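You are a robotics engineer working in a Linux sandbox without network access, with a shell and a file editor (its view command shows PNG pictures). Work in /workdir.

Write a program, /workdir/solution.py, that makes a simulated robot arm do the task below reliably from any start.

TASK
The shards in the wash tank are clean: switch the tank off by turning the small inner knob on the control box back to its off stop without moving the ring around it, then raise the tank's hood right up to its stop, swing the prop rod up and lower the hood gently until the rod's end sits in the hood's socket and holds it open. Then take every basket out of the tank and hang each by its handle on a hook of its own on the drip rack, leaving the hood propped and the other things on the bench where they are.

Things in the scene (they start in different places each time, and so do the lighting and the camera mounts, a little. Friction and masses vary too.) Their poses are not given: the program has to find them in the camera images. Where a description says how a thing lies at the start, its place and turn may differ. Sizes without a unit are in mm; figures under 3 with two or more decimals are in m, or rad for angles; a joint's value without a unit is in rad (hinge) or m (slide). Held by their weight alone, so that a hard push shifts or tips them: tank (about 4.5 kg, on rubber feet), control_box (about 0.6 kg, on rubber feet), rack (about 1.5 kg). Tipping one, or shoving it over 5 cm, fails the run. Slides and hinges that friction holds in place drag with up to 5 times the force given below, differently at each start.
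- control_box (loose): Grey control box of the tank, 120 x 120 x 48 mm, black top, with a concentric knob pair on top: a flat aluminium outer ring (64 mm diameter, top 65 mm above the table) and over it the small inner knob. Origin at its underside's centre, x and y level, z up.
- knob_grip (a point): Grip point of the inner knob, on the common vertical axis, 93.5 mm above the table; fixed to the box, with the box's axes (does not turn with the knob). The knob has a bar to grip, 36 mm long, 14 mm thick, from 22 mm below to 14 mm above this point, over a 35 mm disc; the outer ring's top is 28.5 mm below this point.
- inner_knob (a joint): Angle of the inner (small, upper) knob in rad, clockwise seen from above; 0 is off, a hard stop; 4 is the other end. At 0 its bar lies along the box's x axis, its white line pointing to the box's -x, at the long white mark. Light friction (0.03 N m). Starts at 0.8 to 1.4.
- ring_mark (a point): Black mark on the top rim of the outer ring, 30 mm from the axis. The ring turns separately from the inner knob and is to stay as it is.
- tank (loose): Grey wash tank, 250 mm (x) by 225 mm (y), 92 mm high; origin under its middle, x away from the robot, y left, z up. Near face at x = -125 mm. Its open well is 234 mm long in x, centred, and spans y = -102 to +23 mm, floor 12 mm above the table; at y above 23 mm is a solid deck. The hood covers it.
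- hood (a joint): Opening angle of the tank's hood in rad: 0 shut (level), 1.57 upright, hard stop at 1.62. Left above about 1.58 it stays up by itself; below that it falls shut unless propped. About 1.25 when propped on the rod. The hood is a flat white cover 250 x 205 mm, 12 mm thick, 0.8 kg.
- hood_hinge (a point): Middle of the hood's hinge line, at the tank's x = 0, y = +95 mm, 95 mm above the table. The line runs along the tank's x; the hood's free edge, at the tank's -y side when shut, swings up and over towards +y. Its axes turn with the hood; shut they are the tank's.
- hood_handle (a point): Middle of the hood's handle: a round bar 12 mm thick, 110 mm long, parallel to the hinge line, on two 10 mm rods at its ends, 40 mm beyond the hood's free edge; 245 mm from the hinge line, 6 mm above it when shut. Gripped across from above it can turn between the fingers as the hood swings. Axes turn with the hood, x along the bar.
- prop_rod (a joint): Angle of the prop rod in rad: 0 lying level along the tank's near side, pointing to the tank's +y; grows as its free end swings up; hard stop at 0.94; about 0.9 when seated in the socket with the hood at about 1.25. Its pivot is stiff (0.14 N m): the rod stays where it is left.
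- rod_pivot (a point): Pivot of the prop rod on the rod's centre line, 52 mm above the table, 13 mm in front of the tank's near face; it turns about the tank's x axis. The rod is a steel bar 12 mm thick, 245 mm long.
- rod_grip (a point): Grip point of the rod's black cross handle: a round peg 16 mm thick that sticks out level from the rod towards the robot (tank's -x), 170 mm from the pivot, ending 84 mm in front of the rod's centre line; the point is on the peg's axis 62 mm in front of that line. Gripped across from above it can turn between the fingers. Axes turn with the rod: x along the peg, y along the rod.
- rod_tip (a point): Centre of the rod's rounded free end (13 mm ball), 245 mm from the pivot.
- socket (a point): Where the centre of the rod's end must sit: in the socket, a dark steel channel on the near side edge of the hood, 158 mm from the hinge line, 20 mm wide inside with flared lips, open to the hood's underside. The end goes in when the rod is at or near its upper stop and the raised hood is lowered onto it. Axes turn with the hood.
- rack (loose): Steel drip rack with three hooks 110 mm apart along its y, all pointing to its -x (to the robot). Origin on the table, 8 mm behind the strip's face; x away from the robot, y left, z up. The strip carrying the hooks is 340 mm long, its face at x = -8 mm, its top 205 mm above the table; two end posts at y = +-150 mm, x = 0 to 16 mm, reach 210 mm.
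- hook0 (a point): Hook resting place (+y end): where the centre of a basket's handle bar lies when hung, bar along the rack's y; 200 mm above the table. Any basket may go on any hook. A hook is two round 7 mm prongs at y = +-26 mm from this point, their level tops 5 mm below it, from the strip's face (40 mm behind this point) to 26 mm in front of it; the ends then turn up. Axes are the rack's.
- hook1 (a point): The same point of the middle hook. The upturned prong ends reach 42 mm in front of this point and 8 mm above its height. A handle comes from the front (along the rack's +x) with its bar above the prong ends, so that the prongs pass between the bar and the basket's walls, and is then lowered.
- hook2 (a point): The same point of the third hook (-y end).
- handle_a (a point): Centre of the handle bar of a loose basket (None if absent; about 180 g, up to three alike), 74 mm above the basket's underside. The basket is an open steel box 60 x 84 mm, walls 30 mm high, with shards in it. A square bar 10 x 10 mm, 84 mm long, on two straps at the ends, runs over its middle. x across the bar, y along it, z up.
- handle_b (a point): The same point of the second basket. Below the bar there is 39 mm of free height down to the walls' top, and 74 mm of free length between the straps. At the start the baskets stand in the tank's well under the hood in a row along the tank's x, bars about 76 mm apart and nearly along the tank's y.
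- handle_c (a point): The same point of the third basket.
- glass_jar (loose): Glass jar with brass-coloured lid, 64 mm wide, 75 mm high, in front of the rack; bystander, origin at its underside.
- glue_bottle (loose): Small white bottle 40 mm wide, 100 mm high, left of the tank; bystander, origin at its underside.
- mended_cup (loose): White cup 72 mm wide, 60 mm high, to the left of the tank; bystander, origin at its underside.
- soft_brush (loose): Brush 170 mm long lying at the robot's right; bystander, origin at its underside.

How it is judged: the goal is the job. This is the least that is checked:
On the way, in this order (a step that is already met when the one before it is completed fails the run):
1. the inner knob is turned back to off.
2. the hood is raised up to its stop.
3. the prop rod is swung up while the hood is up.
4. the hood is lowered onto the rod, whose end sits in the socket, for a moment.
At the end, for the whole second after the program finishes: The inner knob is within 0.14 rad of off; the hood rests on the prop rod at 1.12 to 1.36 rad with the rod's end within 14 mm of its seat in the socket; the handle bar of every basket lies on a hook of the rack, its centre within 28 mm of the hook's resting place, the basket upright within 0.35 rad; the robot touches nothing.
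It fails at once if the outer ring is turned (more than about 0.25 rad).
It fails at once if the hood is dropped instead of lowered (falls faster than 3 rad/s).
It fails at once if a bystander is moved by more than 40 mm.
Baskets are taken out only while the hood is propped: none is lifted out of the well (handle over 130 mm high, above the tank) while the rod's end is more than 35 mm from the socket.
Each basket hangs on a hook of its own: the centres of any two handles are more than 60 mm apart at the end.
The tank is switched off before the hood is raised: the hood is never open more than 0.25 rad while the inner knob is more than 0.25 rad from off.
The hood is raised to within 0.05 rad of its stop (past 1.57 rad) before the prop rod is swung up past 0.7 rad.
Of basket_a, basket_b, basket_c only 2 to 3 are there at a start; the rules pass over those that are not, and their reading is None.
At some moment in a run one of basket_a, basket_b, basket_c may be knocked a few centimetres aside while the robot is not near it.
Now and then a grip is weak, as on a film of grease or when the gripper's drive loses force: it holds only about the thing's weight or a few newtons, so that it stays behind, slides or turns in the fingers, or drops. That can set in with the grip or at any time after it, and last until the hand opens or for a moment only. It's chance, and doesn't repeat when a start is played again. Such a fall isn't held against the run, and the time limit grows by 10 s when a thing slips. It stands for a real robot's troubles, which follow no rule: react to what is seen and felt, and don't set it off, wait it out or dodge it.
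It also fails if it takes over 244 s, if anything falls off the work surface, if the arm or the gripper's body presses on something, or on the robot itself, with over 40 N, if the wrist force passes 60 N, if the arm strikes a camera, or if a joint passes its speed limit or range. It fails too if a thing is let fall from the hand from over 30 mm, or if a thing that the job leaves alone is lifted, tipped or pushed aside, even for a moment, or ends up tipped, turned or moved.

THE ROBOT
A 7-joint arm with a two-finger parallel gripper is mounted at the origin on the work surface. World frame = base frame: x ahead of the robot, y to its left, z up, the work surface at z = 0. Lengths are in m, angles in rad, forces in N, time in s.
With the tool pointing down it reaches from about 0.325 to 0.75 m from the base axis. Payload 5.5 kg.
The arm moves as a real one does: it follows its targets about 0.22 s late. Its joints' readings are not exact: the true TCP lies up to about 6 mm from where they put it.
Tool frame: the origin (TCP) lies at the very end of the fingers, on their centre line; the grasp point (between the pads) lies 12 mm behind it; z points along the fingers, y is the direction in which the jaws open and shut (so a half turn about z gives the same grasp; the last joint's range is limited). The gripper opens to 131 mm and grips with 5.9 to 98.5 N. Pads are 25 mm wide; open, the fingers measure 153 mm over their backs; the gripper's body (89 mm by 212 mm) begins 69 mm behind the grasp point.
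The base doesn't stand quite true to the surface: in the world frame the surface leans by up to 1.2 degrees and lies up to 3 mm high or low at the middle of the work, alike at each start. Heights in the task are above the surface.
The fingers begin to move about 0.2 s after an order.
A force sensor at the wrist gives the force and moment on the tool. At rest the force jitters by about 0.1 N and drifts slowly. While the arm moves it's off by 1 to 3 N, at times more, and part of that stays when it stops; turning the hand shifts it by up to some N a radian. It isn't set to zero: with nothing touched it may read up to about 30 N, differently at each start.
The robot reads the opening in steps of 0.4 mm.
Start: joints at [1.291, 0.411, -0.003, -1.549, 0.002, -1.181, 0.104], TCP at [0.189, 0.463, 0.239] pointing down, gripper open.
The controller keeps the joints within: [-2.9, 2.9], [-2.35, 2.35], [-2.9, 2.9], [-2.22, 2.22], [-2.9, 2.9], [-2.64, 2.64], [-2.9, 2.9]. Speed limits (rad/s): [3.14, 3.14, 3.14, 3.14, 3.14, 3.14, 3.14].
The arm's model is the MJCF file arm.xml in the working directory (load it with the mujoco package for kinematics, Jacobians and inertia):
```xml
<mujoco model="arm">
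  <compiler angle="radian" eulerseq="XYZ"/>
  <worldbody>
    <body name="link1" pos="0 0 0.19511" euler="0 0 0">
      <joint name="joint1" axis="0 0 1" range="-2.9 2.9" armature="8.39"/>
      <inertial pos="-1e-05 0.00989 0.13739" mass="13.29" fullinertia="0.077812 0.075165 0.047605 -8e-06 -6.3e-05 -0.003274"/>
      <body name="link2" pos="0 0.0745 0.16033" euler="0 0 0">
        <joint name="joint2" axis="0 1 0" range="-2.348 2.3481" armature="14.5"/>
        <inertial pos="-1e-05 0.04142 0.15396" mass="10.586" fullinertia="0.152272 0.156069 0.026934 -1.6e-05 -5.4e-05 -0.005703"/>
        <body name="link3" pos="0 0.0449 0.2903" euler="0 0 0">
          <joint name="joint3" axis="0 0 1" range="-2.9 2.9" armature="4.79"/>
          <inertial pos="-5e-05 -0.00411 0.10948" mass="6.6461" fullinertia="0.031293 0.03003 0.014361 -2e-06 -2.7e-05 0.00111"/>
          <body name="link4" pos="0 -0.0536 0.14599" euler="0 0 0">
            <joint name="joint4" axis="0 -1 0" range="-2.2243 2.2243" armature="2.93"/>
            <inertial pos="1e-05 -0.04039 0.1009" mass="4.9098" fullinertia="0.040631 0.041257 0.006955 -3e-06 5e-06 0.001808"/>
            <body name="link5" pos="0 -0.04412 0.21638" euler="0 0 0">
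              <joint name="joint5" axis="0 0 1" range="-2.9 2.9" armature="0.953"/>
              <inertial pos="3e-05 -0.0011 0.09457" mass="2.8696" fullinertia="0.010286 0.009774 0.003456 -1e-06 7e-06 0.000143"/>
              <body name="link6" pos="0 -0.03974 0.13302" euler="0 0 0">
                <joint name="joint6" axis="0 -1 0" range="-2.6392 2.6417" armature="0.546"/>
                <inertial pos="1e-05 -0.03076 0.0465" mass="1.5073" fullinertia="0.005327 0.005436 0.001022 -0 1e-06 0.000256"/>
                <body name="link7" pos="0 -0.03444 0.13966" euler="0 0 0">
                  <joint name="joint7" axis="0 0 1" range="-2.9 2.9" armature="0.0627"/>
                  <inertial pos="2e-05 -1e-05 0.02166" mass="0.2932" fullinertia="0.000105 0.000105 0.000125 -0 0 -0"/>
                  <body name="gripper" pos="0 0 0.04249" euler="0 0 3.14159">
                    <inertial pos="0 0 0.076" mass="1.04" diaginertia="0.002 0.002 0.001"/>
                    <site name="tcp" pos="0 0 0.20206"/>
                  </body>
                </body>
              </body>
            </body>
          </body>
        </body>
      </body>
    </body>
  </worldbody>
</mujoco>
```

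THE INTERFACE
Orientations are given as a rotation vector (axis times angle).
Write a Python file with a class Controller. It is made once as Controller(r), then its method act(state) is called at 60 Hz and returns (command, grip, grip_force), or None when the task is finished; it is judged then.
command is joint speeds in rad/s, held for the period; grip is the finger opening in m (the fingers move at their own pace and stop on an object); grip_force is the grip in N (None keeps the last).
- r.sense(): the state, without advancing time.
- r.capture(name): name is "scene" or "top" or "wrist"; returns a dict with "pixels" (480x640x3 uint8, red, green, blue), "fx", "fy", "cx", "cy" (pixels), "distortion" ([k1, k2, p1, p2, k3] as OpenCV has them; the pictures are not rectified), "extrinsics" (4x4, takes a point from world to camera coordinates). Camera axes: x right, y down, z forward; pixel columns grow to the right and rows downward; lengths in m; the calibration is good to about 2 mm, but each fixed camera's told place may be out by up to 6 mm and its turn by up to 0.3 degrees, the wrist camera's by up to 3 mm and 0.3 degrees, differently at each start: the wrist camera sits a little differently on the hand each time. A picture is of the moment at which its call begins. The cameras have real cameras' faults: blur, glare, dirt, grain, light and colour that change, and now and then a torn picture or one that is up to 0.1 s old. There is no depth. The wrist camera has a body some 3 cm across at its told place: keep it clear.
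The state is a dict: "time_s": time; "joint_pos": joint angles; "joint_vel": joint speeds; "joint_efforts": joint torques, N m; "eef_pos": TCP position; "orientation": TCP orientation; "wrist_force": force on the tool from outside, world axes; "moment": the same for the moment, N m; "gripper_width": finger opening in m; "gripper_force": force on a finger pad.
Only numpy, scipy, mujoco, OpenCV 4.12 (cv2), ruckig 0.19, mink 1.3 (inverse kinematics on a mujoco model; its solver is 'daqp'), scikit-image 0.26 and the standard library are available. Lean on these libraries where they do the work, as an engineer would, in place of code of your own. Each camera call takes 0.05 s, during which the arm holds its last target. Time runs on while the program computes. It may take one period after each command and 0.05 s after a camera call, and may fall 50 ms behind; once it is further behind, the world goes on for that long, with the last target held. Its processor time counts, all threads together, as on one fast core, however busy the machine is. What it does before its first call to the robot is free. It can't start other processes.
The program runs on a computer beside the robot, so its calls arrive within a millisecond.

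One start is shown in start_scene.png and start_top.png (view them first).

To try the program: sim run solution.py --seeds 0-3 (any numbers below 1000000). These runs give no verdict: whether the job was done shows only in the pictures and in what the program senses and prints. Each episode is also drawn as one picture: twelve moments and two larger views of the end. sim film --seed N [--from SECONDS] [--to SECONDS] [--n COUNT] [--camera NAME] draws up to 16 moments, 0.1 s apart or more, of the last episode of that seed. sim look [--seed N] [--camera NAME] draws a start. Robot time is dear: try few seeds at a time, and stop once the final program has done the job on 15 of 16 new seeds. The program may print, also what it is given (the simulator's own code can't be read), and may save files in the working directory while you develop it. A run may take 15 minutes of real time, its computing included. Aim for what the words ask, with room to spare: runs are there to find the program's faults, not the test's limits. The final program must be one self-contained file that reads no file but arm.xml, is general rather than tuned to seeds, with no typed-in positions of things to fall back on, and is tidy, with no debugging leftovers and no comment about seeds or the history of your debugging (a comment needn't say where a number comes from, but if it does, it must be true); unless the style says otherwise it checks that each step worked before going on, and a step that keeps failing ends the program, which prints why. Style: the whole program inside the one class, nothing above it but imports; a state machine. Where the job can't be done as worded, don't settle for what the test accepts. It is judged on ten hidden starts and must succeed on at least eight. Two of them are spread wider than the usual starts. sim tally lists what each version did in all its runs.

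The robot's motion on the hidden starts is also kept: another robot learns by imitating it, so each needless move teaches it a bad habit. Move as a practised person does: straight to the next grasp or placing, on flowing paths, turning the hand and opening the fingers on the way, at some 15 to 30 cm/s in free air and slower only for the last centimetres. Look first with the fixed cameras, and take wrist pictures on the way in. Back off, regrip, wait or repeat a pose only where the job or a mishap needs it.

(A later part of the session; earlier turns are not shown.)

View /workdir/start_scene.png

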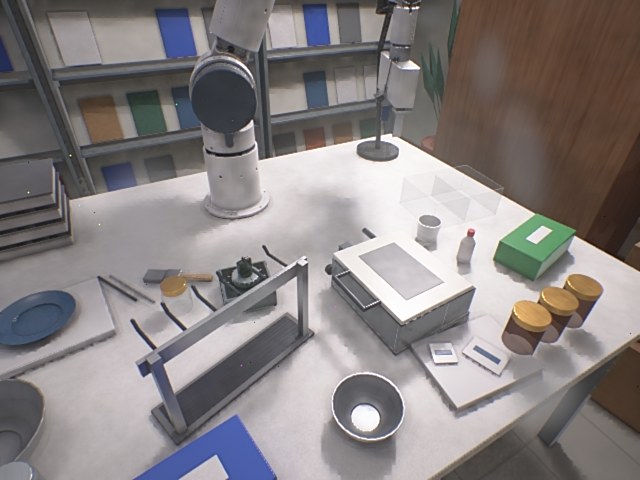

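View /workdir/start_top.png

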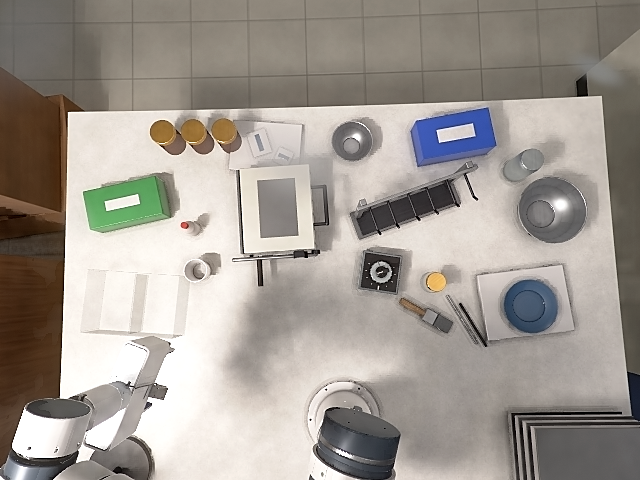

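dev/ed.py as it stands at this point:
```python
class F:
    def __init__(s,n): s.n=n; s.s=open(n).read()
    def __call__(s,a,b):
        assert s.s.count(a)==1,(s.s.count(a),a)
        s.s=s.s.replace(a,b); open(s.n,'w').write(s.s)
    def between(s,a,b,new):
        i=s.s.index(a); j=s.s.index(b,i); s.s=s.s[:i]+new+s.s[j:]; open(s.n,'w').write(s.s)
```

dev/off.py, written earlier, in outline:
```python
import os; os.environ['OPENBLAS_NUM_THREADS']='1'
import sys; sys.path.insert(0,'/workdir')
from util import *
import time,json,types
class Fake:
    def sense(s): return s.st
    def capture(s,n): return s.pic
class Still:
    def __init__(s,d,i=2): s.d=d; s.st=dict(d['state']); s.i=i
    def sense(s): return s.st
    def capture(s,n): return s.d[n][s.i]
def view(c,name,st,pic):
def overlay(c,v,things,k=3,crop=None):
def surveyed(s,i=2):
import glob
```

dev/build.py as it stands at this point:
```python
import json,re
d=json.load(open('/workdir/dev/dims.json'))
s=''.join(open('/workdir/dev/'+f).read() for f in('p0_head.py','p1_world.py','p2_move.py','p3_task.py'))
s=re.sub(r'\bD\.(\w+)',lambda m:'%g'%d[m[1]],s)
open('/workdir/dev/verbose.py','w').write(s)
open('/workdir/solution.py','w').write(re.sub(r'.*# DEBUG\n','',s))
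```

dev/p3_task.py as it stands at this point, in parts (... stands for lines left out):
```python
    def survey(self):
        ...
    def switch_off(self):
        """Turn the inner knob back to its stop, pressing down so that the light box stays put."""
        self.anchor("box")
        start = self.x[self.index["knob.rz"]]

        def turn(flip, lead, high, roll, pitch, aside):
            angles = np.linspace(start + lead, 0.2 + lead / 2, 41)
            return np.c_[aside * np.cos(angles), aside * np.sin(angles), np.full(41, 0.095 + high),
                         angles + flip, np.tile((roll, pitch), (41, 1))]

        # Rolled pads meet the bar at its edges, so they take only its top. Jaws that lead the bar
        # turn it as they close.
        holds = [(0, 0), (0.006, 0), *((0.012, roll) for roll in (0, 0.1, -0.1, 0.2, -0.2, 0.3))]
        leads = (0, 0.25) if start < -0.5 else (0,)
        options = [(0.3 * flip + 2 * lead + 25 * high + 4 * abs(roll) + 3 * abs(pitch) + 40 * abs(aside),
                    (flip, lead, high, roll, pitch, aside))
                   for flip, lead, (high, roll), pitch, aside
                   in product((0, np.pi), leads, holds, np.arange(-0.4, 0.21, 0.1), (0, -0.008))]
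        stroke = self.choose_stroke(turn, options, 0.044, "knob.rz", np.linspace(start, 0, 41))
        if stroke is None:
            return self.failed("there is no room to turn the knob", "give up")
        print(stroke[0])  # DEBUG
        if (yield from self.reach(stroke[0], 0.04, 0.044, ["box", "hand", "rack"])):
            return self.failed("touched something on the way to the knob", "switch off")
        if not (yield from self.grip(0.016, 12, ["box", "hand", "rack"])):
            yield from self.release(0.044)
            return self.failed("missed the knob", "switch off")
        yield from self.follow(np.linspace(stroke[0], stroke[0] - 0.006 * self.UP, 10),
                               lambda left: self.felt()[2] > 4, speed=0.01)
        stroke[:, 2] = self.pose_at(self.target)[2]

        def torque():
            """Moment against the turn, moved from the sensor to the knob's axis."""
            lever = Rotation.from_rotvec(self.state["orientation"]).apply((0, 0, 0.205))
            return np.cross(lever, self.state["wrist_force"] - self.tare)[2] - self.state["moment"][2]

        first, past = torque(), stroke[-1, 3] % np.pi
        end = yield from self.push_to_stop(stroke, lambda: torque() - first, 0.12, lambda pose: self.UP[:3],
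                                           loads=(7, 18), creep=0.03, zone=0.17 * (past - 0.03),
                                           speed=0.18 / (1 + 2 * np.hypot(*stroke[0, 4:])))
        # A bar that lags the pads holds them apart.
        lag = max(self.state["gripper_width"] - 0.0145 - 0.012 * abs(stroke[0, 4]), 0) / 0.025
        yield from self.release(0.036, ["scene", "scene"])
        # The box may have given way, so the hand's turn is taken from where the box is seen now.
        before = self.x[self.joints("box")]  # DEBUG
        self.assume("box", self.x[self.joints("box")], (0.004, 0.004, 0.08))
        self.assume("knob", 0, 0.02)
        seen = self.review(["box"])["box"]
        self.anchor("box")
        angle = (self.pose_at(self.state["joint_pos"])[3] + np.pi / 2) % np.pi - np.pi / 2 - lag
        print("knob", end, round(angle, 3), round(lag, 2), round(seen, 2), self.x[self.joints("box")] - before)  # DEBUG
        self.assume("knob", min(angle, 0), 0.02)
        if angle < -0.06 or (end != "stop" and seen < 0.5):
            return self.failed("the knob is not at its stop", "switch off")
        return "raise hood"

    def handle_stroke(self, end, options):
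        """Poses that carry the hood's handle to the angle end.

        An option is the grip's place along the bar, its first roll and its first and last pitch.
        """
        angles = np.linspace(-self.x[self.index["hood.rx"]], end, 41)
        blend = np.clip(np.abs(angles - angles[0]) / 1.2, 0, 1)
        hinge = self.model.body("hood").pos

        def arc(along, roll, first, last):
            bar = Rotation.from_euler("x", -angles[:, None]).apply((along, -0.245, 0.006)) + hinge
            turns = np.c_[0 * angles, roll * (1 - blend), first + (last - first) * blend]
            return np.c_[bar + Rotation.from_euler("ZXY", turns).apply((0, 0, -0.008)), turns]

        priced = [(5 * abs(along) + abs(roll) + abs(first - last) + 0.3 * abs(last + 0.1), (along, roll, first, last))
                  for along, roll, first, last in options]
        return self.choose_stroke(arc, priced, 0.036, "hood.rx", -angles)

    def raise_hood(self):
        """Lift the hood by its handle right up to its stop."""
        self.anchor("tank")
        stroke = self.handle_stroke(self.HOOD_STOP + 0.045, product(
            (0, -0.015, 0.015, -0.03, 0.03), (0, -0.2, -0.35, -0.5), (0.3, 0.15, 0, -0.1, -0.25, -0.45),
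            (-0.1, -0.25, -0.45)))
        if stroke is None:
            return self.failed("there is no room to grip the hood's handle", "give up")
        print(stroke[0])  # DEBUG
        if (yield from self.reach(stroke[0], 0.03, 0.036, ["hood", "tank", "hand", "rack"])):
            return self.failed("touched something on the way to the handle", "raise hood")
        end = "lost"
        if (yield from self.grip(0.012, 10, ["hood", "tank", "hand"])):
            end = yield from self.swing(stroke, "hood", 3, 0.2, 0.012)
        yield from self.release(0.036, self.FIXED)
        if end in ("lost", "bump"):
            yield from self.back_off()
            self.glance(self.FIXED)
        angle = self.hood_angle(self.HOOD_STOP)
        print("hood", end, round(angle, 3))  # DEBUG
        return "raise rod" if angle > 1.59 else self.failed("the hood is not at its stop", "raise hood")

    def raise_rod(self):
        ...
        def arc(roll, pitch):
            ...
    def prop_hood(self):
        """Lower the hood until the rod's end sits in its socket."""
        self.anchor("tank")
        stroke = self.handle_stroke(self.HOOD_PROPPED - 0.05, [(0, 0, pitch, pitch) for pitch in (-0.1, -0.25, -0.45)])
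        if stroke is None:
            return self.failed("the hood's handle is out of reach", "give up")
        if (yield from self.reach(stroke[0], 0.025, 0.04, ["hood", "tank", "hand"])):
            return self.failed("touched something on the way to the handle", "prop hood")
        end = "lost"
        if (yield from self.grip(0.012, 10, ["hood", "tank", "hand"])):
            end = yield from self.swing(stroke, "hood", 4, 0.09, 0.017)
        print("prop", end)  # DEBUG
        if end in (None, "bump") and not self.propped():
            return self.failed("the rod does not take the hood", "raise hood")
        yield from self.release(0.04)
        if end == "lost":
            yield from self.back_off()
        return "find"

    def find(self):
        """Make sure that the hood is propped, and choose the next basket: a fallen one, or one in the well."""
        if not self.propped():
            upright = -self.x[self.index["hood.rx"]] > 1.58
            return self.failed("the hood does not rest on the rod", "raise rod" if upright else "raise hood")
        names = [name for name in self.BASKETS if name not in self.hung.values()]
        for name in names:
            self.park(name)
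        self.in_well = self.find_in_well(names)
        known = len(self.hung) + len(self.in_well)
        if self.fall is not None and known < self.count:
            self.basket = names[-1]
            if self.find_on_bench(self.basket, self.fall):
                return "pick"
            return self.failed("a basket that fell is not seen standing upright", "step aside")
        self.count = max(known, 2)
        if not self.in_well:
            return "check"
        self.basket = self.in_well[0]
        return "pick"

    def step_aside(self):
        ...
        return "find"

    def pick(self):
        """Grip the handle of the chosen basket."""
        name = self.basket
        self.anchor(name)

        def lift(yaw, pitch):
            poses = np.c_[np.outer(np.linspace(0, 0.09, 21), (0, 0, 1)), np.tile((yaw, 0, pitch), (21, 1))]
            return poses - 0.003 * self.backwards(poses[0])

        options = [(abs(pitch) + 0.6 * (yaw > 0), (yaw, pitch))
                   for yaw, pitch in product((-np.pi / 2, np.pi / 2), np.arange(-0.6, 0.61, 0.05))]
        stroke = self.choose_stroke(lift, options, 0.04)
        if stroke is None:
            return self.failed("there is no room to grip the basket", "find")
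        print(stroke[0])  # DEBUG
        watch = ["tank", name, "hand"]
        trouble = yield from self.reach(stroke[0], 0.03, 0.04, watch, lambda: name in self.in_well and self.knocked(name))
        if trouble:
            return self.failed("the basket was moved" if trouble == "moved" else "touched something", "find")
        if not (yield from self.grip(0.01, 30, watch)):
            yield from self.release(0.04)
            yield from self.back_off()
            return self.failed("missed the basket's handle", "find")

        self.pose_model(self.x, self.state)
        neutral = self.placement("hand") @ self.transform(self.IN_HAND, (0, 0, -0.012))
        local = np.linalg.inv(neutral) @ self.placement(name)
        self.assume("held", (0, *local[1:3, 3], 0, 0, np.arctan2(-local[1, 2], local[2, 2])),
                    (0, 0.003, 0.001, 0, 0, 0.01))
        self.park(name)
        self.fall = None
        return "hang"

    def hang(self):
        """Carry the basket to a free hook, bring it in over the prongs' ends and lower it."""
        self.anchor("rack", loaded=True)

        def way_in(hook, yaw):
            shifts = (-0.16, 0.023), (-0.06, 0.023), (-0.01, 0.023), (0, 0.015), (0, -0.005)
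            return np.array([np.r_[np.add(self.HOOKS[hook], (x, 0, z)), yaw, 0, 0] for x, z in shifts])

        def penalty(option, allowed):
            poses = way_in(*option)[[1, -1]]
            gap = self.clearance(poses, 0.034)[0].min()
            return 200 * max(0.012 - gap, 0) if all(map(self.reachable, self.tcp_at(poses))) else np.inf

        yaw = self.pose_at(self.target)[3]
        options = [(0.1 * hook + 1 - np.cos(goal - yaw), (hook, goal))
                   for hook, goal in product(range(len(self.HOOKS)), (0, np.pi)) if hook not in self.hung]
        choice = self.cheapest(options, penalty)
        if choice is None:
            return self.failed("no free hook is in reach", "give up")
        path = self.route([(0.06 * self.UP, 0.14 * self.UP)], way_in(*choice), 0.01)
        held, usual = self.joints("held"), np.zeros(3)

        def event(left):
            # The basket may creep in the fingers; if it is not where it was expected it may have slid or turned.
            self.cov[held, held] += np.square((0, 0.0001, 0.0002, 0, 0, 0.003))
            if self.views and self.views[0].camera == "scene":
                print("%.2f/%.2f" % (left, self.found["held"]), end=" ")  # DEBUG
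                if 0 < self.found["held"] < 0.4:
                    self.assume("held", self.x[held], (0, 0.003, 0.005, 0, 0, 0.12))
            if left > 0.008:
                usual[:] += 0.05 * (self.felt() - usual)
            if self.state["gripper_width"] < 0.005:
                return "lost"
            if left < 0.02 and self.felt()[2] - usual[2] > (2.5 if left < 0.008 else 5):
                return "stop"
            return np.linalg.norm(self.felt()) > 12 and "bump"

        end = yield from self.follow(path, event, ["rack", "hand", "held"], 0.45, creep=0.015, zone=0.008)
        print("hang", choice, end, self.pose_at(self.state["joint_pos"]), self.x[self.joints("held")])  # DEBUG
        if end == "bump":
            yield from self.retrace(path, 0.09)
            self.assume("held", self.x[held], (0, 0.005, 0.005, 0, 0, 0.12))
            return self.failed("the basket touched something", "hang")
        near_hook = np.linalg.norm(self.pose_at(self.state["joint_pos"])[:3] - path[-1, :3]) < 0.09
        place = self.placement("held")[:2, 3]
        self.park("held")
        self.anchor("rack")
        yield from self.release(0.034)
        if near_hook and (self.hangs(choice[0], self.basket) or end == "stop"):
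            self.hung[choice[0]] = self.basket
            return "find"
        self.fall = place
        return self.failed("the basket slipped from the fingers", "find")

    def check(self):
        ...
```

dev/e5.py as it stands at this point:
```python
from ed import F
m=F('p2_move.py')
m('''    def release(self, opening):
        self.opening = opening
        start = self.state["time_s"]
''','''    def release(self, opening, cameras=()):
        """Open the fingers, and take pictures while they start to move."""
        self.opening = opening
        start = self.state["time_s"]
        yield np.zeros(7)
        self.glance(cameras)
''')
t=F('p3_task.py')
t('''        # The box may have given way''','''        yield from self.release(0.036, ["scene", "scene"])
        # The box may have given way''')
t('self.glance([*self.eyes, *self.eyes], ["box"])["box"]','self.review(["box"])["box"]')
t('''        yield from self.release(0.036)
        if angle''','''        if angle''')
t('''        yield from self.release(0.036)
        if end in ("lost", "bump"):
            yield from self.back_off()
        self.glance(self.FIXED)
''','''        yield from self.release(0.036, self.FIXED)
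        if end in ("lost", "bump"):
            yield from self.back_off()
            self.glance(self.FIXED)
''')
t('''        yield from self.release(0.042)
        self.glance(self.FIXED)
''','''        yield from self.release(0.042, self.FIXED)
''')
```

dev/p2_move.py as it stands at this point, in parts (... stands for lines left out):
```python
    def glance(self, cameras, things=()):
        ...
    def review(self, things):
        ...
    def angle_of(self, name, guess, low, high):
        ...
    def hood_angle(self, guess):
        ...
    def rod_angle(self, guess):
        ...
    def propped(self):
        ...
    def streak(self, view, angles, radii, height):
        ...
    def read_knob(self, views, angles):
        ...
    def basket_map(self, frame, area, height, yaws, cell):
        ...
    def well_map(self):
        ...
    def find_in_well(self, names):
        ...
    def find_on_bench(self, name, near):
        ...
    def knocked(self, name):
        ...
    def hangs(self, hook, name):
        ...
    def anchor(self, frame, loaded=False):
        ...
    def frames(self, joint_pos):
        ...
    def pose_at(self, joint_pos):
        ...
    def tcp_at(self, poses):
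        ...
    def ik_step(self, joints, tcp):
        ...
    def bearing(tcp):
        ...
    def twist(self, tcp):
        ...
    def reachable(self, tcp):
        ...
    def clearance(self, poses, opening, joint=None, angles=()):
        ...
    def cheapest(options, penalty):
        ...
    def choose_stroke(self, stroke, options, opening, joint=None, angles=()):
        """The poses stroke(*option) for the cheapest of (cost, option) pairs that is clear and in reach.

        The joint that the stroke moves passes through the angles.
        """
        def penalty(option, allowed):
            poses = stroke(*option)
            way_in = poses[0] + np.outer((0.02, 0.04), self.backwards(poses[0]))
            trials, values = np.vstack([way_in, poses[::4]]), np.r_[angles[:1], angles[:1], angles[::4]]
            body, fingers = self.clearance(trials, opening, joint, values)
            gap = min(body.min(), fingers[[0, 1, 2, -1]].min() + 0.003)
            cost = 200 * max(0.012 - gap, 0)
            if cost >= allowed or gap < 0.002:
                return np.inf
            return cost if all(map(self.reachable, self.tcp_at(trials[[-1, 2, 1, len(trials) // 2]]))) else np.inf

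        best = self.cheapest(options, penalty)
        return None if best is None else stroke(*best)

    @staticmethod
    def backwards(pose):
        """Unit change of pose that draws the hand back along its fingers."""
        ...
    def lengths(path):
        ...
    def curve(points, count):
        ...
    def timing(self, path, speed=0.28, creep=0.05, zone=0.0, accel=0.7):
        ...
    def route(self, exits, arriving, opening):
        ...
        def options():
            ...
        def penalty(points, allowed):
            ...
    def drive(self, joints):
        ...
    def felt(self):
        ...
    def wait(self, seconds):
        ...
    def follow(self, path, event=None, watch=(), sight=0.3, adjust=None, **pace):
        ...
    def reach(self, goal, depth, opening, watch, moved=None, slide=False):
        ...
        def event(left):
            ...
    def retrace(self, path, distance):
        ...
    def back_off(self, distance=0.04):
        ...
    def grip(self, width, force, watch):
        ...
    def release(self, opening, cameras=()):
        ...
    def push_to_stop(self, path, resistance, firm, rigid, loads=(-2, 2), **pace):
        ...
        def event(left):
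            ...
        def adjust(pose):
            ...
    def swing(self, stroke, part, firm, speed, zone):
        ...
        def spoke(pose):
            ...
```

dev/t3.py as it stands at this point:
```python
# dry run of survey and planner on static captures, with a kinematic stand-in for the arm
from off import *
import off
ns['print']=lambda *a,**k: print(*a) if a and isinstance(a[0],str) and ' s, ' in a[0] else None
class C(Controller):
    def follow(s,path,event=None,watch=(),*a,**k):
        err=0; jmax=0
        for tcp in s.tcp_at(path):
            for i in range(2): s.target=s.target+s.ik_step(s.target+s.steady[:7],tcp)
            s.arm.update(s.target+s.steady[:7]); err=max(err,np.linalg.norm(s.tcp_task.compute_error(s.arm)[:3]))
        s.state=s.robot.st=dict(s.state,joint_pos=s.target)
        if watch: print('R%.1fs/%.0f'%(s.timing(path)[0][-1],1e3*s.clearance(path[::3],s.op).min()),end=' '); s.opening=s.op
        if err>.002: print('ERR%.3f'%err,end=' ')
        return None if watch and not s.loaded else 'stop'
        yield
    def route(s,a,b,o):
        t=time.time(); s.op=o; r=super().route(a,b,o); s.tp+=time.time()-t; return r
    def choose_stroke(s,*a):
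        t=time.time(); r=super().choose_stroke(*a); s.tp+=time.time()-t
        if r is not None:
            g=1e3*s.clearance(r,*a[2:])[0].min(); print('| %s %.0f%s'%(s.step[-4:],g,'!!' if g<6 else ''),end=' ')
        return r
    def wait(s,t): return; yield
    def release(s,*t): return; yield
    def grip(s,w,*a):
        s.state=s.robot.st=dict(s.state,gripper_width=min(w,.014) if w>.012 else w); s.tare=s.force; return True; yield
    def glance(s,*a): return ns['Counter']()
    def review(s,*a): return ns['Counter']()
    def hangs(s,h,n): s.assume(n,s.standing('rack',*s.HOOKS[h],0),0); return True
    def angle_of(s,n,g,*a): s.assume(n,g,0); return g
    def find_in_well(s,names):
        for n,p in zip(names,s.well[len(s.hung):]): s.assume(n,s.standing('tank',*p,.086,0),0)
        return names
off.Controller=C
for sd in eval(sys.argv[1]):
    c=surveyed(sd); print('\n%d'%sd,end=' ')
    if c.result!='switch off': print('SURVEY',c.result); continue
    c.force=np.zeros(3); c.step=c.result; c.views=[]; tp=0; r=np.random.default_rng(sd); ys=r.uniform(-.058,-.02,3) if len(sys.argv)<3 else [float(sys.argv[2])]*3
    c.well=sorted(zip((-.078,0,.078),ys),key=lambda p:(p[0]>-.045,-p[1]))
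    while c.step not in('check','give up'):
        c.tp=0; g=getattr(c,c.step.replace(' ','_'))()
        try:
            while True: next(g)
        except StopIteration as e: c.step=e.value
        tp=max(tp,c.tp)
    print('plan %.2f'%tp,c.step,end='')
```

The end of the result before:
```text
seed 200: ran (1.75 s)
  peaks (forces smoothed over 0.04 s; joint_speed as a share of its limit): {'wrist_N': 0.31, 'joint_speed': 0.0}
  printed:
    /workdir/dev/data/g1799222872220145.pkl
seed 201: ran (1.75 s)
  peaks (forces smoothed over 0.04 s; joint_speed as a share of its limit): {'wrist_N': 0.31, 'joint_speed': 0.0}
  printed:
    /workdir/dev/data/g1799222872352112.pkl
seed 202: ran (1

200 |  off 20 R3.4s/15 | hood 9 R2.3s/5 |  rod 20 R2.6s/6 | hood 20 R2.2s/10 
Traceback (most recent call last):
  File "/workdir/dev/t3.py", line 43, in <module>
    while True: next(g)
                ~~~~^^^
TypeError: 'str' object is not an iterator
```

```bash
cd /workdir/dev && python - <<'E'
from ed import F
t=F('p3_task.py')
t('''        if not self.propped():
            upright''','''        yield np.zeros(7)
        if not self.propped():
            upright''')
E
python t3.py "range(200,248)" | sed 's/R[0-9.]*s\//r/g'
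```

```text

200 |  off 20 r15 | hood 9 r5 |  rod 20 r6 | hood 20 r10 | pick 9 r2 r-3 | pick 16 r4 r-3 | pick 20 r9 r-3 plan 0.43 check
201 |  off 20 r15 | hood 20 r8 |  rod 20 r6 | hood 20 r10 0.0 s, pick: there is no room to grip the basket
0.0 s, pick: there is no room to grip the basket
0.0 s, pick: there is no room to grip the basket
0.0 s, pick: there is no room to grip the basket
plan 0.27 give up
202 |  off 15 r15 | hood 13 r8 |  rod 20 r6 | hood 20 r10 | pick 13 r2 r-3 | pick 13 r5 r-3 | pick 14 r8 r-3 plan 0.32 check
203 |  off 20 r15 | hood 20 r8 |  rod 20 r6 | hood 20 r10 | pick 5!! r2 r-3 | pick 12 r4 r-3 | pick 19 r9 r-3 plan 0.36 check
204 |  off 13 r13 | hood 20 r8 |  rod 20 r6 | hood 20 r10 | pick 12 r2 r-3 | pick 16 r4 r-3 | pick 15 r8 r-3 plan 0.27 check
205 |  off 16 r15 | hood 20 r8 |  rod 20 r6 | hood 20 r10 0.0 s, pick: there is no room to grip the basket
0.0 s, pick: there is no room to grip the basket
0.0 s, pick: there is no room to grip the basket
0.0 s, pick: there is no room to grip the basket
plan 0.26 give up
206 |  off 20 r15 | hood 20 r8 |  rod 20 r6 | hood 20 r10 | pick 2!! r2 r-3 | pick 12 r4 r-3 | pick 16 r8 r-3 plan 0.30 check
207 |  off 12 r15 | hood 12 r8 |  rod 20 r6 | hood 20 r10 | pick 12 r2 r-3 | pick 16 r6 r-3 | pick 12 r8 r-3 plan 0.32 check
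208 |  off 20 r15 | hood 14 r8 |  rod 20 r6 | hood 20 r10 0.0 s, pick: there is no room to grip the basket
0.0 s, pick: there is no room to grip the basket
0.0 s, pick: there is no room to grip the basket
0.0 s, pick: there is no room to grip the basket
plan 0.25 give up
209 |  off 2!! r12 | hood 20 r3 |  rod 20 r6 | hood 20 r10 | pick 12 r2 r-3 | pick 12 r6 r-3 | pick 14 r9 r-3 plan 0.46 check
210 |  off 20 r15 | hood 20 r8 |  rod 20 r6 | hood 20 r10 | pick 6 r2 r-3 | pick 16 r4 r-3 | pick 17 r9 r-3 plan 0.29 check
211 |  off 20 r15 | hood 20 r8 |  rod 20 r6 | hood 20 r10 | pick 12 r2 r-3 | pick 17 r4 r-3 | pick 14 r9 r-3 plan 0.32 check
212 |  off 20 r15 | hood 20 r8 |  rod 20 r6 | hood 20 r10 | pick 11 r2 r-3 | pick 14 r4 r-3 | pick 14 r9 r-3 plan 0.32 check
213 |  off 20 r15 | hood 20 r8 |  rod 20 r6 | hood 20 r10 | pick 8 r2 r-3 | pick 15 r4 r-3 | pick 12 r9 r-3 plan 0.25 check
214 |  off 20 r15 | hood 20 r8 |  rod 20 r6 | hood 20 r10 | pick 12 r2 r-3 | pick 15 r7 r-3 | pick 20 r9 r-3 plan 0.30 check
215 |  off 20 r15 | hood 12 r8 |  rod 20 r6 | hood 20 r10 0.0 s, pick: there is no room to grip the basket
0.0 s, pick: there is no room to grip the basket
0.0 s, pick: there is no room to grip the basket
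0.0 s, pick: there is no room to grip the basket
plan 0.25 give up
216 |  off 20 r15 | hood 20 r8 |  rod 20 r6 | hood 20 r10 0.0 s, pick: there is no room to grip the basket
0.0 s, pick: there is no room to grip the basket
0.0 s, pick: there is no room to grip the basket
0.0 s, pick: there is no room to grip the basket
plan 0.25 give up
217 |  off 20 r15 | hood 16 r8 |  rod 20 r6 | hood 20 r10 | pick 2!! r2 r-3 | pick 16 r4 r-3 | pick 14 r9 r-3 plan 0.28 check
218 |  off 20 r15 | hood 8 r5 |  rod 20 r6 | hood 20 r10 0.0 s, pick: there is no room to grip the basket
0.0 s, pick: there is no room to grip the basket
0.0 s, pick: there is no room to grip the basket
0.0 s, pick: there is no room to grip the basket
plan 0.48 give up
219 |  off 15 r12 | hood 20 r5 |  rod 20 r6 | hood 20 r10 | pick 7 r2 r-3 | pick 13 r4 r-3 | pick 14 r9 r-3 plan 0.28 check
220 |  off 20 r15 | hood 20 r8 |  rod 20 r6 | hood 20 r10 0.0 s, pick: there is no room to grip the basket
0.0 s, pick: there is no room to grip the basket
0.0 s, pick: there is no room to grip the basket
0.0 s, pick: there is no room to grip the basket
plan 0.27 give up
221 |  off 17 r15 | hood 20 r8 |  rod 20 r6 | hood 20 r10 | pick 12 r2 r-3 | pick 15 r4 r-3 | pick 16 r8 r-3 plan 0.30 check
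222 |  off 11 r15 | hood 20 r8 |  rod 20 r6 | hood 20 r10 | pick 12 r2 r-3 | pick 16 r5 r-3 | pick 15 r9 r-3 plan 0.32 check
223 |  off 20 r15 | hood 20 r8 |  rod 20 r6 | hood 20 r10 0.0 s, pick: there is no room to grip the basket
0.0 s, pick: there is no room to grip the basket
0.0 s, pick: there is no room to grip the basket
0.0 s, pick: there is no room to grip the basket
plan 0.24 give up
224 |  off 15 r15 | hood 19 r8 |  rod 20 r6 | hood 20 r10 | pick 12 r2 r-3 | pick 15 r4 r-3 | pick 16 r9 r-3 plan 0.30 check
225 |  off 20 r15 | hood 20 r8 |  rod 20 r6 | hood 20 r10 | pick 10 r2 r-3 | pick 12 r4 r-3 | pick 15 r8 r-3 plan 0.31 check
226 |  off 15 r11 | hood 11 r5 |  rod 20 r6 | hood 20 r10 | pick 5!! r2 r-3 | pick 14 r4 r-3 | pick 15 r8 r-3 plan 0.34 check
227 |  off 12 r12 | hood 20 r8 |  rod 20 r6 | hood 20 r10 | pick 13 r2 r-3 | pick 12 r4 r-3 | pick 16 r9 r-3 plan 0.38 check
228 |  off 19 r11 | hood 15 r4 |  rod 20 r6 | hood 20 r10 | pick 8 r2 r-3 | pick 14 r4 r-3 | pick 14 r9 r-3 plan 0.34 check
229 |  off 19 r11 | hood 20 r6 |  rod 20 r6 | hood 20 r10 0.0 s, pick: there is no room to grip the basket
0.0 s, pick: there is no room to grip the basket
0.0 s, pick: there is no room to grip the basket
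0.0 s, pick: there is no room to grip the basket
plan 0.26 give up
230 |  off 11 r11 | hood 20 r8 |  rod 20 r6 | hood 20 r10 | pick 15 r2 r-3 | pick 15 r7 r-3 | pick 17 r8 r-3 plan 0.31 check
231 |  off 20 r15 | hood 20 r8 |  rod 20 r6 | hood 20 r10 | pick 12 r2 r-3 | pick 14 r4 r-3 | pick 16 r9 r-3 plan 0.27 check
232 |  off 20 r15 | hood 20 r8 |  rod 20 r6 | hood 20 r10 | pick 11 r2 r-3 | pick 16 r4 r-3 | pick 12 r9 r-3 plan 0.38 check
233 |  off 10 r10 | hood 20 r6 |  rod 20 r6 | hood 20 r10 | pick 12 r2 r-3 | pick 14 r7 r-3 | pick 18 r9 r-3 plan 0.69 check
234 |  off 13 r14 | hood 3!! r7 |  rod 20 r6 | hood 20 r10 | pick 4!! r2 r-3 | pick 14 r4 r-3 | pick 16 r9 r-3 plan 0.43 check
235 |  off 20 r15 | hood 20 r8 |  rod 20 r6 | hood 20 r10 | pick 13 r2 r-3 | pick 20 r4 r-3 | pick 19 r9 r-3 plan 0.28 check
236 |  off 9 r15 | hood 20 r8 |  rod 20 r6 | hood 20 r10 | pick 3!! r2 r-3 | pick 15 r4 r-3 | pick 14 r8 r-3 plan 0.30 check
237 |  off 20 r15 | hood 15 r8 |  rod 20 r6 | hood 20 r10 | pick 14 r2 r-3 | pick 14 r4 r-3 | pick 20 r10 r-3 plan 0.34 check
238 |  off 15 r11 | hood 13 r6 |  rod 20 r6 | hood 20 r10 | pick 13 r2 r-3 | pick 14 r4 r-3 | pick 14 r8 r-3 plan 0.41 check
239 |  off 20 r15 | hood 20 r8 |  rod 20 r6 | hood 20 r10 | pick 14 r2 r-3 | pick 17 r7 r-3 | pick 16 r9 r-3 plan 0.27 check
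240 |  off 20 r15 | hood 20 r8 |  rod 20 r6 | hood 20 r10 | pick 8 r2 r-3 | pick 13 r4 r-3 | pick 20 r10 r-3 plan 0.27 check
241 |  off 13 r15 | hood 20 r8 |  rod 20 r6 | hood 20 r10 | pick 14 r2 r-3 | pick 16 r6 r-3 | pick 12 r9 r-3 plan 0.34 check
242 |  off 20 r15 | hood 20 r8 |  rod 20 r6 | hood 20 r10 | pick 12 r2 r-3 | pick 14 r7 r-3 | pick 17 r9 r-3 plan 0.27 check
243 |  off 16 r15 | hood 6!! r5 |  rod 20 r6 | hood 20 r10 | pick 14 r2 r-3 | pick 13 r4 r-3 | pick 13 r9 r-3 plan 0.54 check
244 |  off 20 r15 | hood 20 r8 |  rod 20 r6 | hood 20 r10 | pick 12 r2 r-3 | pick 14 r7 r-3 | pick 14 r9 r-3 plan 0.34 check
245 |  off 20 r15 | hood 20 r8 |  rod 20 r6 | hood 20 r10 | pick 13 r2 r-3 | pick 13 r4 r-3 | pick 18 r9 r-3 plan 0.28 check
246 |  off 6 r6 | hood 20 r6 |  rod 20 r6 | hood 20 r10 | pick 13 r2 r-3 | pick 14 r6 r-3 | pick 13 r8 r-3 plan 0.49 check
247 |  off 10 r15 | hood 20 r8 |  rod 20 r6 | hood 20 r10 | pick 5!! r2 r-3 | pick 14 r4 r-3 | pick 15 r9 r-3 plan 0.37 check
```

```bash
cd /workdir/dev && cat > t24.py <<'E'
from off import *
ims=[]
for s in [209,246,234,243,18,22]:
    c=surveyed(s); d=load(s); v=view(c,'top',d['state'],d['top'][2]) if 0 else None
    im=d['top'][2]['pixels'][70:290,180:510]; im=cv2.resize(im,None,fx=2,fy=2,interpolation=cv2.INTER_CUBIC); cv2.putText(im,str(s),(2,30),0,1,(255,0,0),2); ims.append(im)
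    c.pose_model(c.x,d['state']); print(s,'rack in tank',(np.linalg.inv(c.placement('tank'))@c.placement('rack'))[:2,3],c.x[c.joints('rack')][2]-c.x[c.joints('tank')][2],'box in rack',(np.linalg.inv(c.placement('rack'))@c.placement('box'))[:2,3],c.x[c.joints('box')][2]-c.x[c.joints('rack')][2],c.x[c.joints('knob')])
save('dev/o.png',tile(ims,3))
E
python t24.py
```

View /workdir/dev/o.png

```text
209 rack in tank [-0.0285 -0.5681] -0.2608225042624732 box in rack [-0.1703  0.1835] 0.829355808826002 [-1.23]
246 rack in tank [ 0.0131 -0.4656] -0.18372640070214266 box in rack [-0.1616  0.1039] 0.15955915409833404 [-1.43]
234 rack in tank [-0.0006 -0.3719] -0.49932794533748237 box in rack [-0.1874 -0.0224] 0.9174332975862577 [-0.97]
243 rack in tank [-0.0214 -0.3572] -0.2882022091328895 box in rack [-0.1979 -0.0127] 0.571339888853057 [-1.23]
18 rack in tank [-0.0264 -0.342 ] -0.10958101619009358 box in rack [-0.1887  0.042 ] 0.02139409453745737 [-1.29]
22 rack in tank [ 0.0627 -0.3526] -0.13145172858715548 box in rack [-0.2423 -0.0426] 0.23056218417503138 [-1.27]
```

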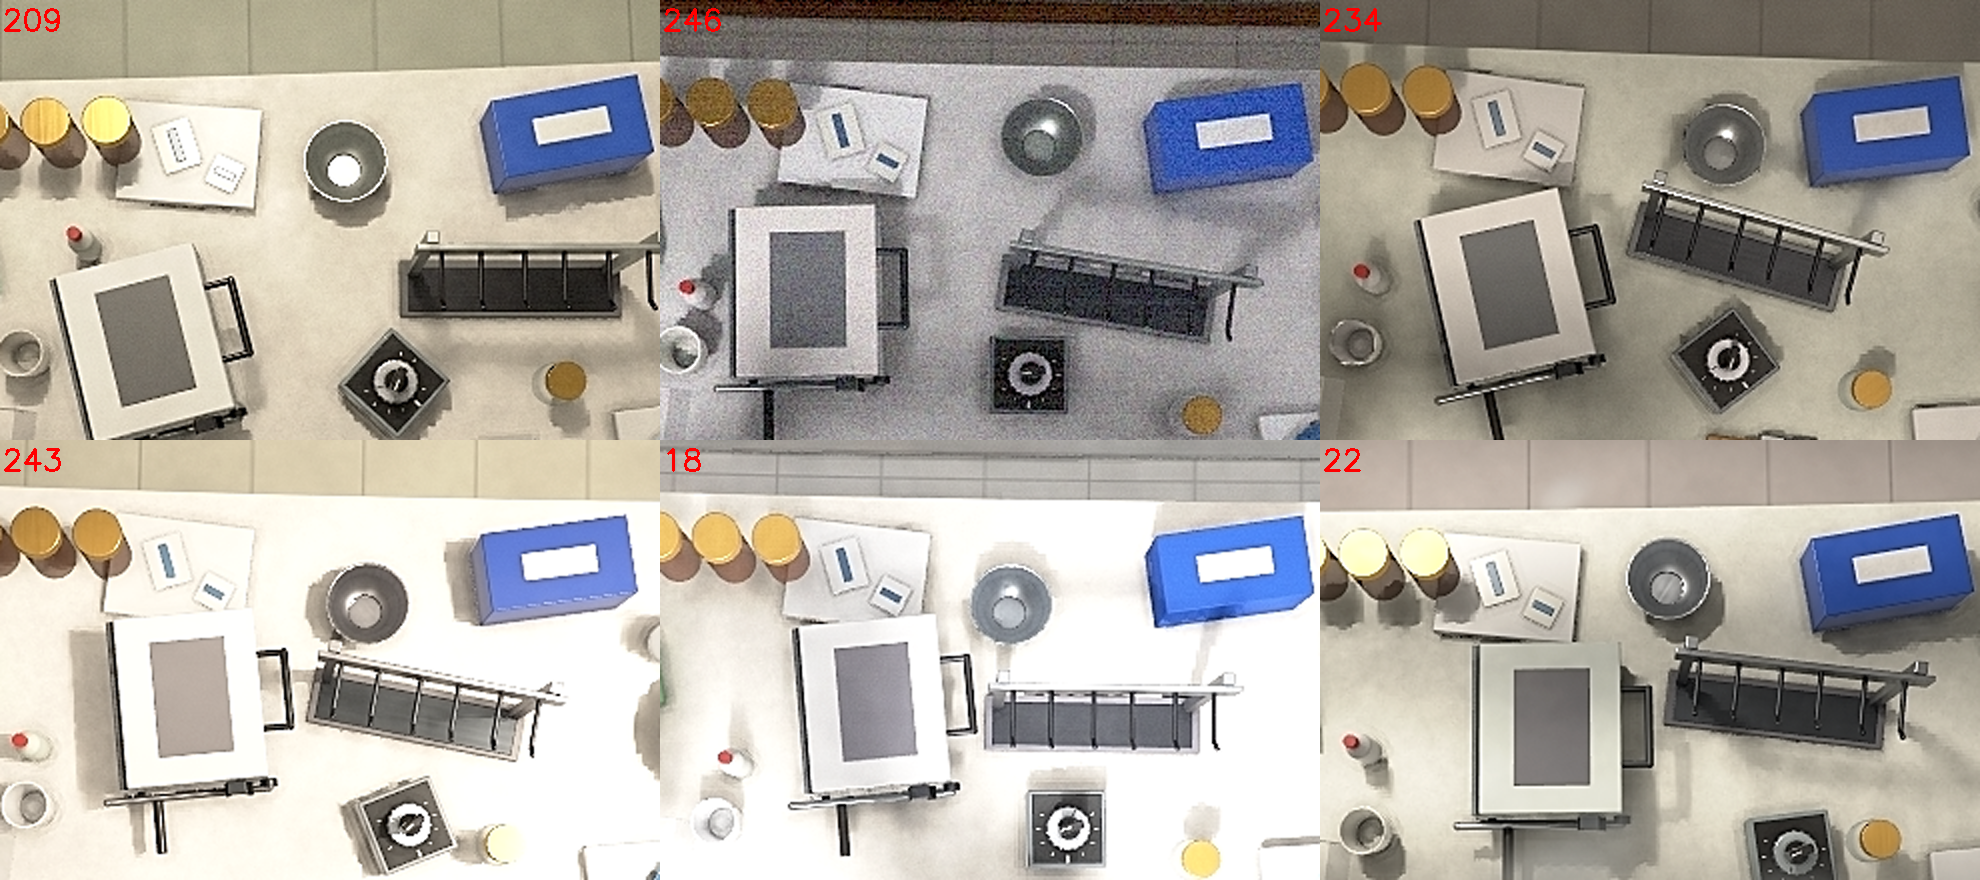

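```bash
cd /workdir/dev && cat > e9.py <<'E'
from ed import F
m=F('p2_move.py')
m.between('        def penalty(option, allowed):\n            poses = stroke(*option)','        best = self.cheapest(options, penalty)','''        def penalty(option, allowed):
            poses = stroke(*option)
            way_in = poses[0] + np.outer((0.02, 0.04), self.backwards(poses[0]))
            trials, values = np.vstack([way_in, poses[::4]]), np.r_[angles[:1], angles[:1], angles[::4]]
            # Most options fail at the grasp itself, so that is tried first.
            for some in (slice(2, 3), slice(None)):
                body, fingers = self.clearance(trials[some], opening, joint, values[some])
                gap = min(body.min(), fingers[:3].min() + 0.003, fingers[-1] + 0.003)
                cost = 200 * max(0.012 - gap, 0)
                if cost >= allowed or gap < -0.001:
                    return np.inf
            return cost if all(map(self.reachable, self.tcp_at(trials[[-1, 2, 1, len(trials) // 2]]))) else np.inf

''')
t=F('p3_task.py')
t('holds = [(0, 0), (0.006, 0), *((0.012, roll) for roll in (0, 0.1, -0.1, 0.2, -0.2, 0.3))]','holds = [(0, 0), (0.006, 0), *product([0.012], np.arange(-3, 4) / 10), (0.015, -0.38), (0.015, 0.38)]')
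t.between('    def handle_stroke(','        if stroke is None:\n            return self.failed("there is no room to grip the hood','''    def handle_stroke(self, end, options):
        """Poses that carry the hood's handle to the angle end.

        An option is the grip's place along the bar, its depth, and the first yaw, roll and pitch;
        the hand straightens as the hood rises.
        """
        angles = np.linspace(-self.x[self.index["hood.rx"]], end, 41)
        blend = np.clip((angles[:, None] - angles[0]) / 1.2, 0, 1)
        bar = Rotation.from_euler("x", -angles[:, None]).apply((0, -0.245, 0.006)) + self.model.body("hood").pos
        highest = bar[np.argmax(angles)]
        last = next((pitch for pitch in (-0.1, -0.25)
                     if self.reachable(self.tcp_at(np.r_[highest, 0, 0, pitch][None])[0])), -0.45)

        def arc(along, depth, *first):
            turns = (1 - blend) * first + blend * (0, 0, last)
            return np.c_[bar + (along, 0, 0) + Rotation.from_euler("ZXY", turns).apply((0, 0, -depth)), turns]

        priced = [(5 * abs(along) + 30 * (0.008 - depth) + 2 * abs(yaw) + abs(roll) + abs(pitch - last),
                   (along, depth, yaw, roll, pitch)) for along, depth, yaw, roll, pitch in options]
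        return self.choose_stroke(arc, priced, 0.036, "hood.rx", -angles)

    def raise_hood(self):
        """Lift the hood by its handle right up to its stop."""
        self.anchor("tank")
        stroke = self.handle_stroke(self.HOOD_STOP + 0.045, product(
            (0, -0.03, 0.03), (0.008, 0.001), (0, -0.25, 0.25), (0, -0.2, -0.35, -0.5), (0.4, 0.15, -0.1, -0.25, -0.45)))
''')
t('[(0, 0, pitch, pitch) for pitch in (-0.1, -0.25, -0.45)]','product([0], [0.008], [0], [0], (-0.1, -0.25, -0.45))')
t.between('        def lift(yaw, pitch):','        if stroke is None:\n            return self.failed("there is no room to grip the basket','''        def lift(yaw, pitch, aside):
            poses = np.linspace((0, 0, 0, yaw, 0, pitch), (0, 0, 0.09, yaw, 0, pitch), 21)
            back = self.backwards(poses[0])
            return poses - 0.003 * back + (0, aside * back[1], 0, 0, 0, 0)

        # A leaning hand may grip off the middle, on the side it leans to: its fingers still fit between the prongs.
        options = [(abs(pitch) + 0.6 * (yaw > 0), (yaw, pitch, 0.01))
                   for yaw, pitch in product((-np.pi / 2, np.pi / 2), np.arange(-16, 17) * 0.05)]
        stroke = self.choose_stroke(lift, options, 0.036)
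''')
t('self.reach(stroke[0], 0.03, 0.04, watch','self.reach(stroke[0], 0.03, 0.036, watch')
t('''            yield from self.release(0.04)
            yield from self.back_off()
            return self.failed("missed the basket''','''            yield from self.release(0.036)
            yield from self.back_off()
            return self.failed("missed the basket''')
t('self.release(0.034)','self.release(0.036)'); t('self.clearance(poses, 0.034)','self.clearance(poses, 0.036)')
t('def lift(yaw, pitch, aside):','def lift(yaw, pitch):'); t('aside * back[1]','0.01 * back[1]'); t('(yaw, pitch, 0.01))','(yaw, pitch))')
t('''        # A leaning hand may grip off the middle, on the side it leans to: its fingers still fit between the prongs.
''','')
t('''        def lift(yaw, pitch):
''','''        def lift(yaw, pitch):
            """A leaning hand grips a little to its own side, so that its fingers centre between the prongs."""
''')
E
python e9.py; sed -i "s/print('| %s %.0f%s'%(s.step\[-4:\],g,'!!' if g<6 else ''),end=' ')/print('| %s %.0f%s'%(s.step[-4:],g,'!!' if g<6 else ''),'p%.2f'%r[0,5] if s.step=='pick' else '',end=' ')/; s/zip((-.078,0,.078),ys)/zip((-.084,0,.084),ys)/" t3.py;  python t3.py "list(range(200,248))+[8,12,17,18,20,22]" -0.018 | sed 's/R[0-9.]*s\//r/g; s/|  rod 20  r6 | hood 20  r10//; s/r-3//g'
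```

```text

200 |  off 20  r15 | hood 13  r8  | pick 8 p0.75 r0  | pick 14 p0.25 r-1  | pick 13 p0.25 r5  plan 0.38 check
201 |  off 20  r15 | hood 20  r8  | pick 8 p0.75 r0  | pick 14 p0.25 r-1  | pick 13 p0.25 r5  plan 0.32 check
202 |  off 15  r15 | hood 13  r8  | pick 8 p0.75 r0  | pick 14 p0.25 r-1  | pick 13 p0.25 r5  plan 0.31 check
203 |  off 20  r15 | hood 20  r8  | pick 8 p0.75 r0  | pick 14 p0.25 r-1  | pick 13 p0.25 r5  plan 0.35 check
204 |  off 13  r13 | hood 20  r8  | pick 8 p0.75 r0  | pick 14 p0.25 r-1  | pick 13 p0.25 r5  plan 0.30 check
205 |  off 16  r15 | hood 20  r8  | pick 8 p0.75 r0  | pick 14 p0.25 r-1  | pick 13 p0.25 r5  plan 0.38 check
206 |  off 20  r15 | hood 20  r8  | pick 8 p0.75 r0  | pick 14 p0.25 r-1  | pick 13 p0.25 r5  plan 0.32 check
207 |  off 12  r15 | hood 12  r8  | pick 8 p0.75 r0  | pick 14 p0.25 r-1  | pick 13 p0.25 r5  plan 0.31 check
208 |  off 20  r15 | hood 11  r8  | pick 8 p0.75 r0  | pick 14 p0.25 r-1  | pick 13 p0.25 r5  plan 0.31 check
209 |  off 2!!  r12 | hood 20  r3  | pick 8 p0.75 r0  | pick 14 p0.25 r-1  | pick 13 p0.25 r5  plan 0.54 check
210 |  off 20  r15 | hood 20  r8  | pick 8 p0.75 r0  | pick 14 p0.25 r-1  | pick 13 p0.25 r5  plan 0.30 check
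211 |  off 20  r15 | hood 20  r8  | pick 8 p0.75 r0  | pick 14 p0.25 r-1  | pick 13 p0.25 r5  plan 0.31 check
212 |  off 20  r15 | hood 20  r8  | pick 8 p0.75 r0  | pick 14 p0.25 r-1  | pick 13 p0.25 r5  plan 0.33 check
213 |  off 20  r15 | hood 20  r8  | pick 8 p0.75 r0  | pick 14 p0.25 r-1  | pick 13 p0.25 r5  plan 0.28 check
214 |  off 20  r15 | hood 20  r8  | pick 8 p0.75 r0  | pick 14 p0.25 r-1  | pick 13 p0.25 r5  plan 0.28 check
215 |  off 20  r15 | hood 9  r8  | pick 8 p0.75 r0  | pick 14 p0.25 r-1  | pick 13 p0.25 r5  plan 0.31 check
216 |  off 20  r15 | hood 20  r8  | pick 8 p0.75 r0  | pick 14 p0.25 r-1  | pick 13 p0.25 r5  plan 0.37 check
217 |  off 20  r15 | hood 19  r7  | pick 8 p0.75 r0  | pick 14 p0.25 r-1  | pick 13 p0.25 r5  plan 0.29 check
218 |  off 20  r15 | hood 12  r5  | pick 8 p-0.75 r0  | pick 14 p0.25 r-1  | pick 13 p0.25 r5  plan 0.31 check
219 |  off 15  r12 | hood 20  r5  | pick 8 p0.75 r0  | pick 14 p0.25 r-1  | pick 13 p0.25 r5  plan 0.28 check
220 |  off 20  r15 | hood 20  r8  | pick 8 p0.75 r0  | pick 14 p0.25 r-1  | pick 13 p0.25 r5  plan 0.27 check
221 |  off 17  r15 | hood 20  r8  | pick 8 p0.75 r0  | pick 14 p0.25 r-1  | pick 13 p0.25 r5  plan 0.31 check
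222 |  off 11  r15 | hood 20  r8  | pick 8 p0.75 r0  | pick 14 p0.25 r-1  | pick 13 p0.25 r5  plan 0.31 check
223 |  off 20  r15 | hood 20  r8  | pick 8 p0.75 r0  | pick 14 p0.25 r-1  | pick 13 p0.25 r5  plan 0.29 check
224 |  off 15  r15 | hood 14  r8  | pick 8 p0.75 r0  | pick 14 p0.25 r-1  | pick 13 p0.25 r5  plan 0.37 check
225 |  off 20  r15 | hood 20  r8  | pick 8 p0.75 r0  | pick 14 p0.25 r-1  | pick 13 p0.25 r5  plan 0.32 check
226 |  off 15  r11 | hood 11  r5  | pick 6!! p0.70 r0  | pick 14 p0.25 r-1  | pick 13 p0.25 r5  plan 0.32 check
227 |  off 12  r12 | hood 11  r8  | pick 8 p-0.75 r0  | pick 14 p0.25 r-1  | pick 13 p0.25 r5 r-6 plan 0.39 check
228 |  off 19  r11 | hood 11  r4  | pick 8 p0.75 r0  | pick 14 p0.25 r-1  | pick 13 p0.25 r5  plan 0.33 check
229 |  off 19  r11 | hood 20  r6  | pick 8 p0.75 r0  | pick 14 p0.25 r-1  | pick 13 p0.25 r5  plan 0.31 check
230 |  off 11  r11 | hood 20  r8  | pick 8 p0.75 r0  | pick 14 p0.25 r-1  | pick 13 p0.25 r5  plan 0.34 check
231 |  off 20  r15 | hood 20  r8  | pick 8 p0.75 r0  | pick 14 p0.25 r-1  | pick 13 p0.25 r5  plan 0.33 check
232 |  off 20  r15 | hood 20  r8  | pick 8 p0.75 r0  | pick 14 p0.25 r-1  | pick 13 p0.25 r5  plan 0.32 check
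233 |  off 10  r10 | hood 20  r6  | pick 8 p0.75 r0  | pick 14 p0.25 r-1  | pick 13 p0.25 r5  plan 0.59 check
234 |  off 13  r14 | hood 13  r7  | pick 8 p0.75 r0  | pick 14 p0.25 r-1  | pick 13 p0.25 r5  plan 0.31 check
235 |  off 20  r15 | hood 20  r8  | pick 8 p0.75 r0  | pick 14 p0.25 r-1  | pick 13 p0.25 r5  plan 0.29 check
236 |  off 9  r15 | hood 20  r8  | pick 8 p0.75 r0  | pick 14 p0.25 r-1  | pick 13 p0.25 r5  plan 0.29 check
237 |  off 20  r15 | hood 15  r8  | pick 8 p0.75 r0  | pick 14 p0.25 r-1  | pick 13 p0.25 r5  plan 0.36 check
238 |  off 15  r11 | hood 16  r6  | pick 8 p-0.75 r0  | pick 14 p0.25 r-1  | pick 13 p0.25 r5 r-6 plan 0.40 check
239 |  off 20  r15 | hood 20  r8  | pick 8 p0.75 r0  | pick 14 p0.25 r-1  | pick 13 p0.25 r5  plan 0.31 check
240 |  off 20  r15 | hood 20  r8  | pick 8 p0.75 r0  | pick 14 p0.25 r-1  | pick 13 p0.25 r5  plan 0.28 check
241 |  off 13  r15 | hood 20  r8  | pick 8 p0.75 r0  | pick 14 p0.25 r-1  | pick 13 p0.25 r5  plan 0.37 check
242 |  off 20  r15 | hood 20  r8  | pick 8 p0.75 r0  | pick 14 p0.25 r-1  | pick 13 p0.25 r5  plan 0.27 check
243 |  off 16  r15 | hood 12  r5  | pick 7 p-0.75 r0  | pick 14 p0.25 r-1  | pick 13 p0.25 r5  plan 0.32 check
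244 |  off 20  r15 | hood 20  r8  | pick 8 p0.75 r0  | pick 14 p0.25 r-1  | pick 13 p0.25 r5  plan 0.33 check
245 |  off 20  r15 | hood 20  r8  | pick 8 p0.75 r0  | pick 14 p0.25 r-1  | pick 13 p0.25 r5  plan 0.30 check
246 |  off 6  r6 | hood 20  r6  | pick 8 p0.75 r0  | pick 14 p0.25 r-1  | pick 13 p0.25 r5  plan 0.31 check
247 |  off 10  r15 | hood 20  r8  | pick 8 p0.75 r0  | pick 14 p0.25 r-1  | pick 13 p0.25 r5  plan 0.33 check
8 |  off 20  r15 | hood 10  r6  | pick 8 p-0.75 r0  | pick 14 p0.25 r-1  | pick 13 p0.25 r5  plan 0.35 check
12 |  off 10  r12 | hood 12  r5  | pick 8 p0.75 r0  | pick 14 p0.25 r-1  | pick 13 p0.25 r5  plan 0.31 check
17 |  off 12  r12 | hood 12  r8  | pick 8 p0.75 r0  | pick 14 p0.25 r-1  | pick 13 p0.25 r5  plan 0.39 check
18 |  off 11  r11 | hood 11  r5  | pick 6!! p-0.70 r0  | pick 14 p0.25 r-1  | pick 13 p0.25 r5  plan 0.33 check
20 |  off 11  r9 | hood 20  r3  | pick 8 p0.75 r0  | pick 14 p0.25 r-1  | pick 13 p0.25 r5  plan 0.32 check
22 |  off 20  r15 | hood 17  r8  | pick 8 p0.75 r0  | pick 14 p0.25 r-1  | pick 13 p0.25 r5  plan 0.30 check
```

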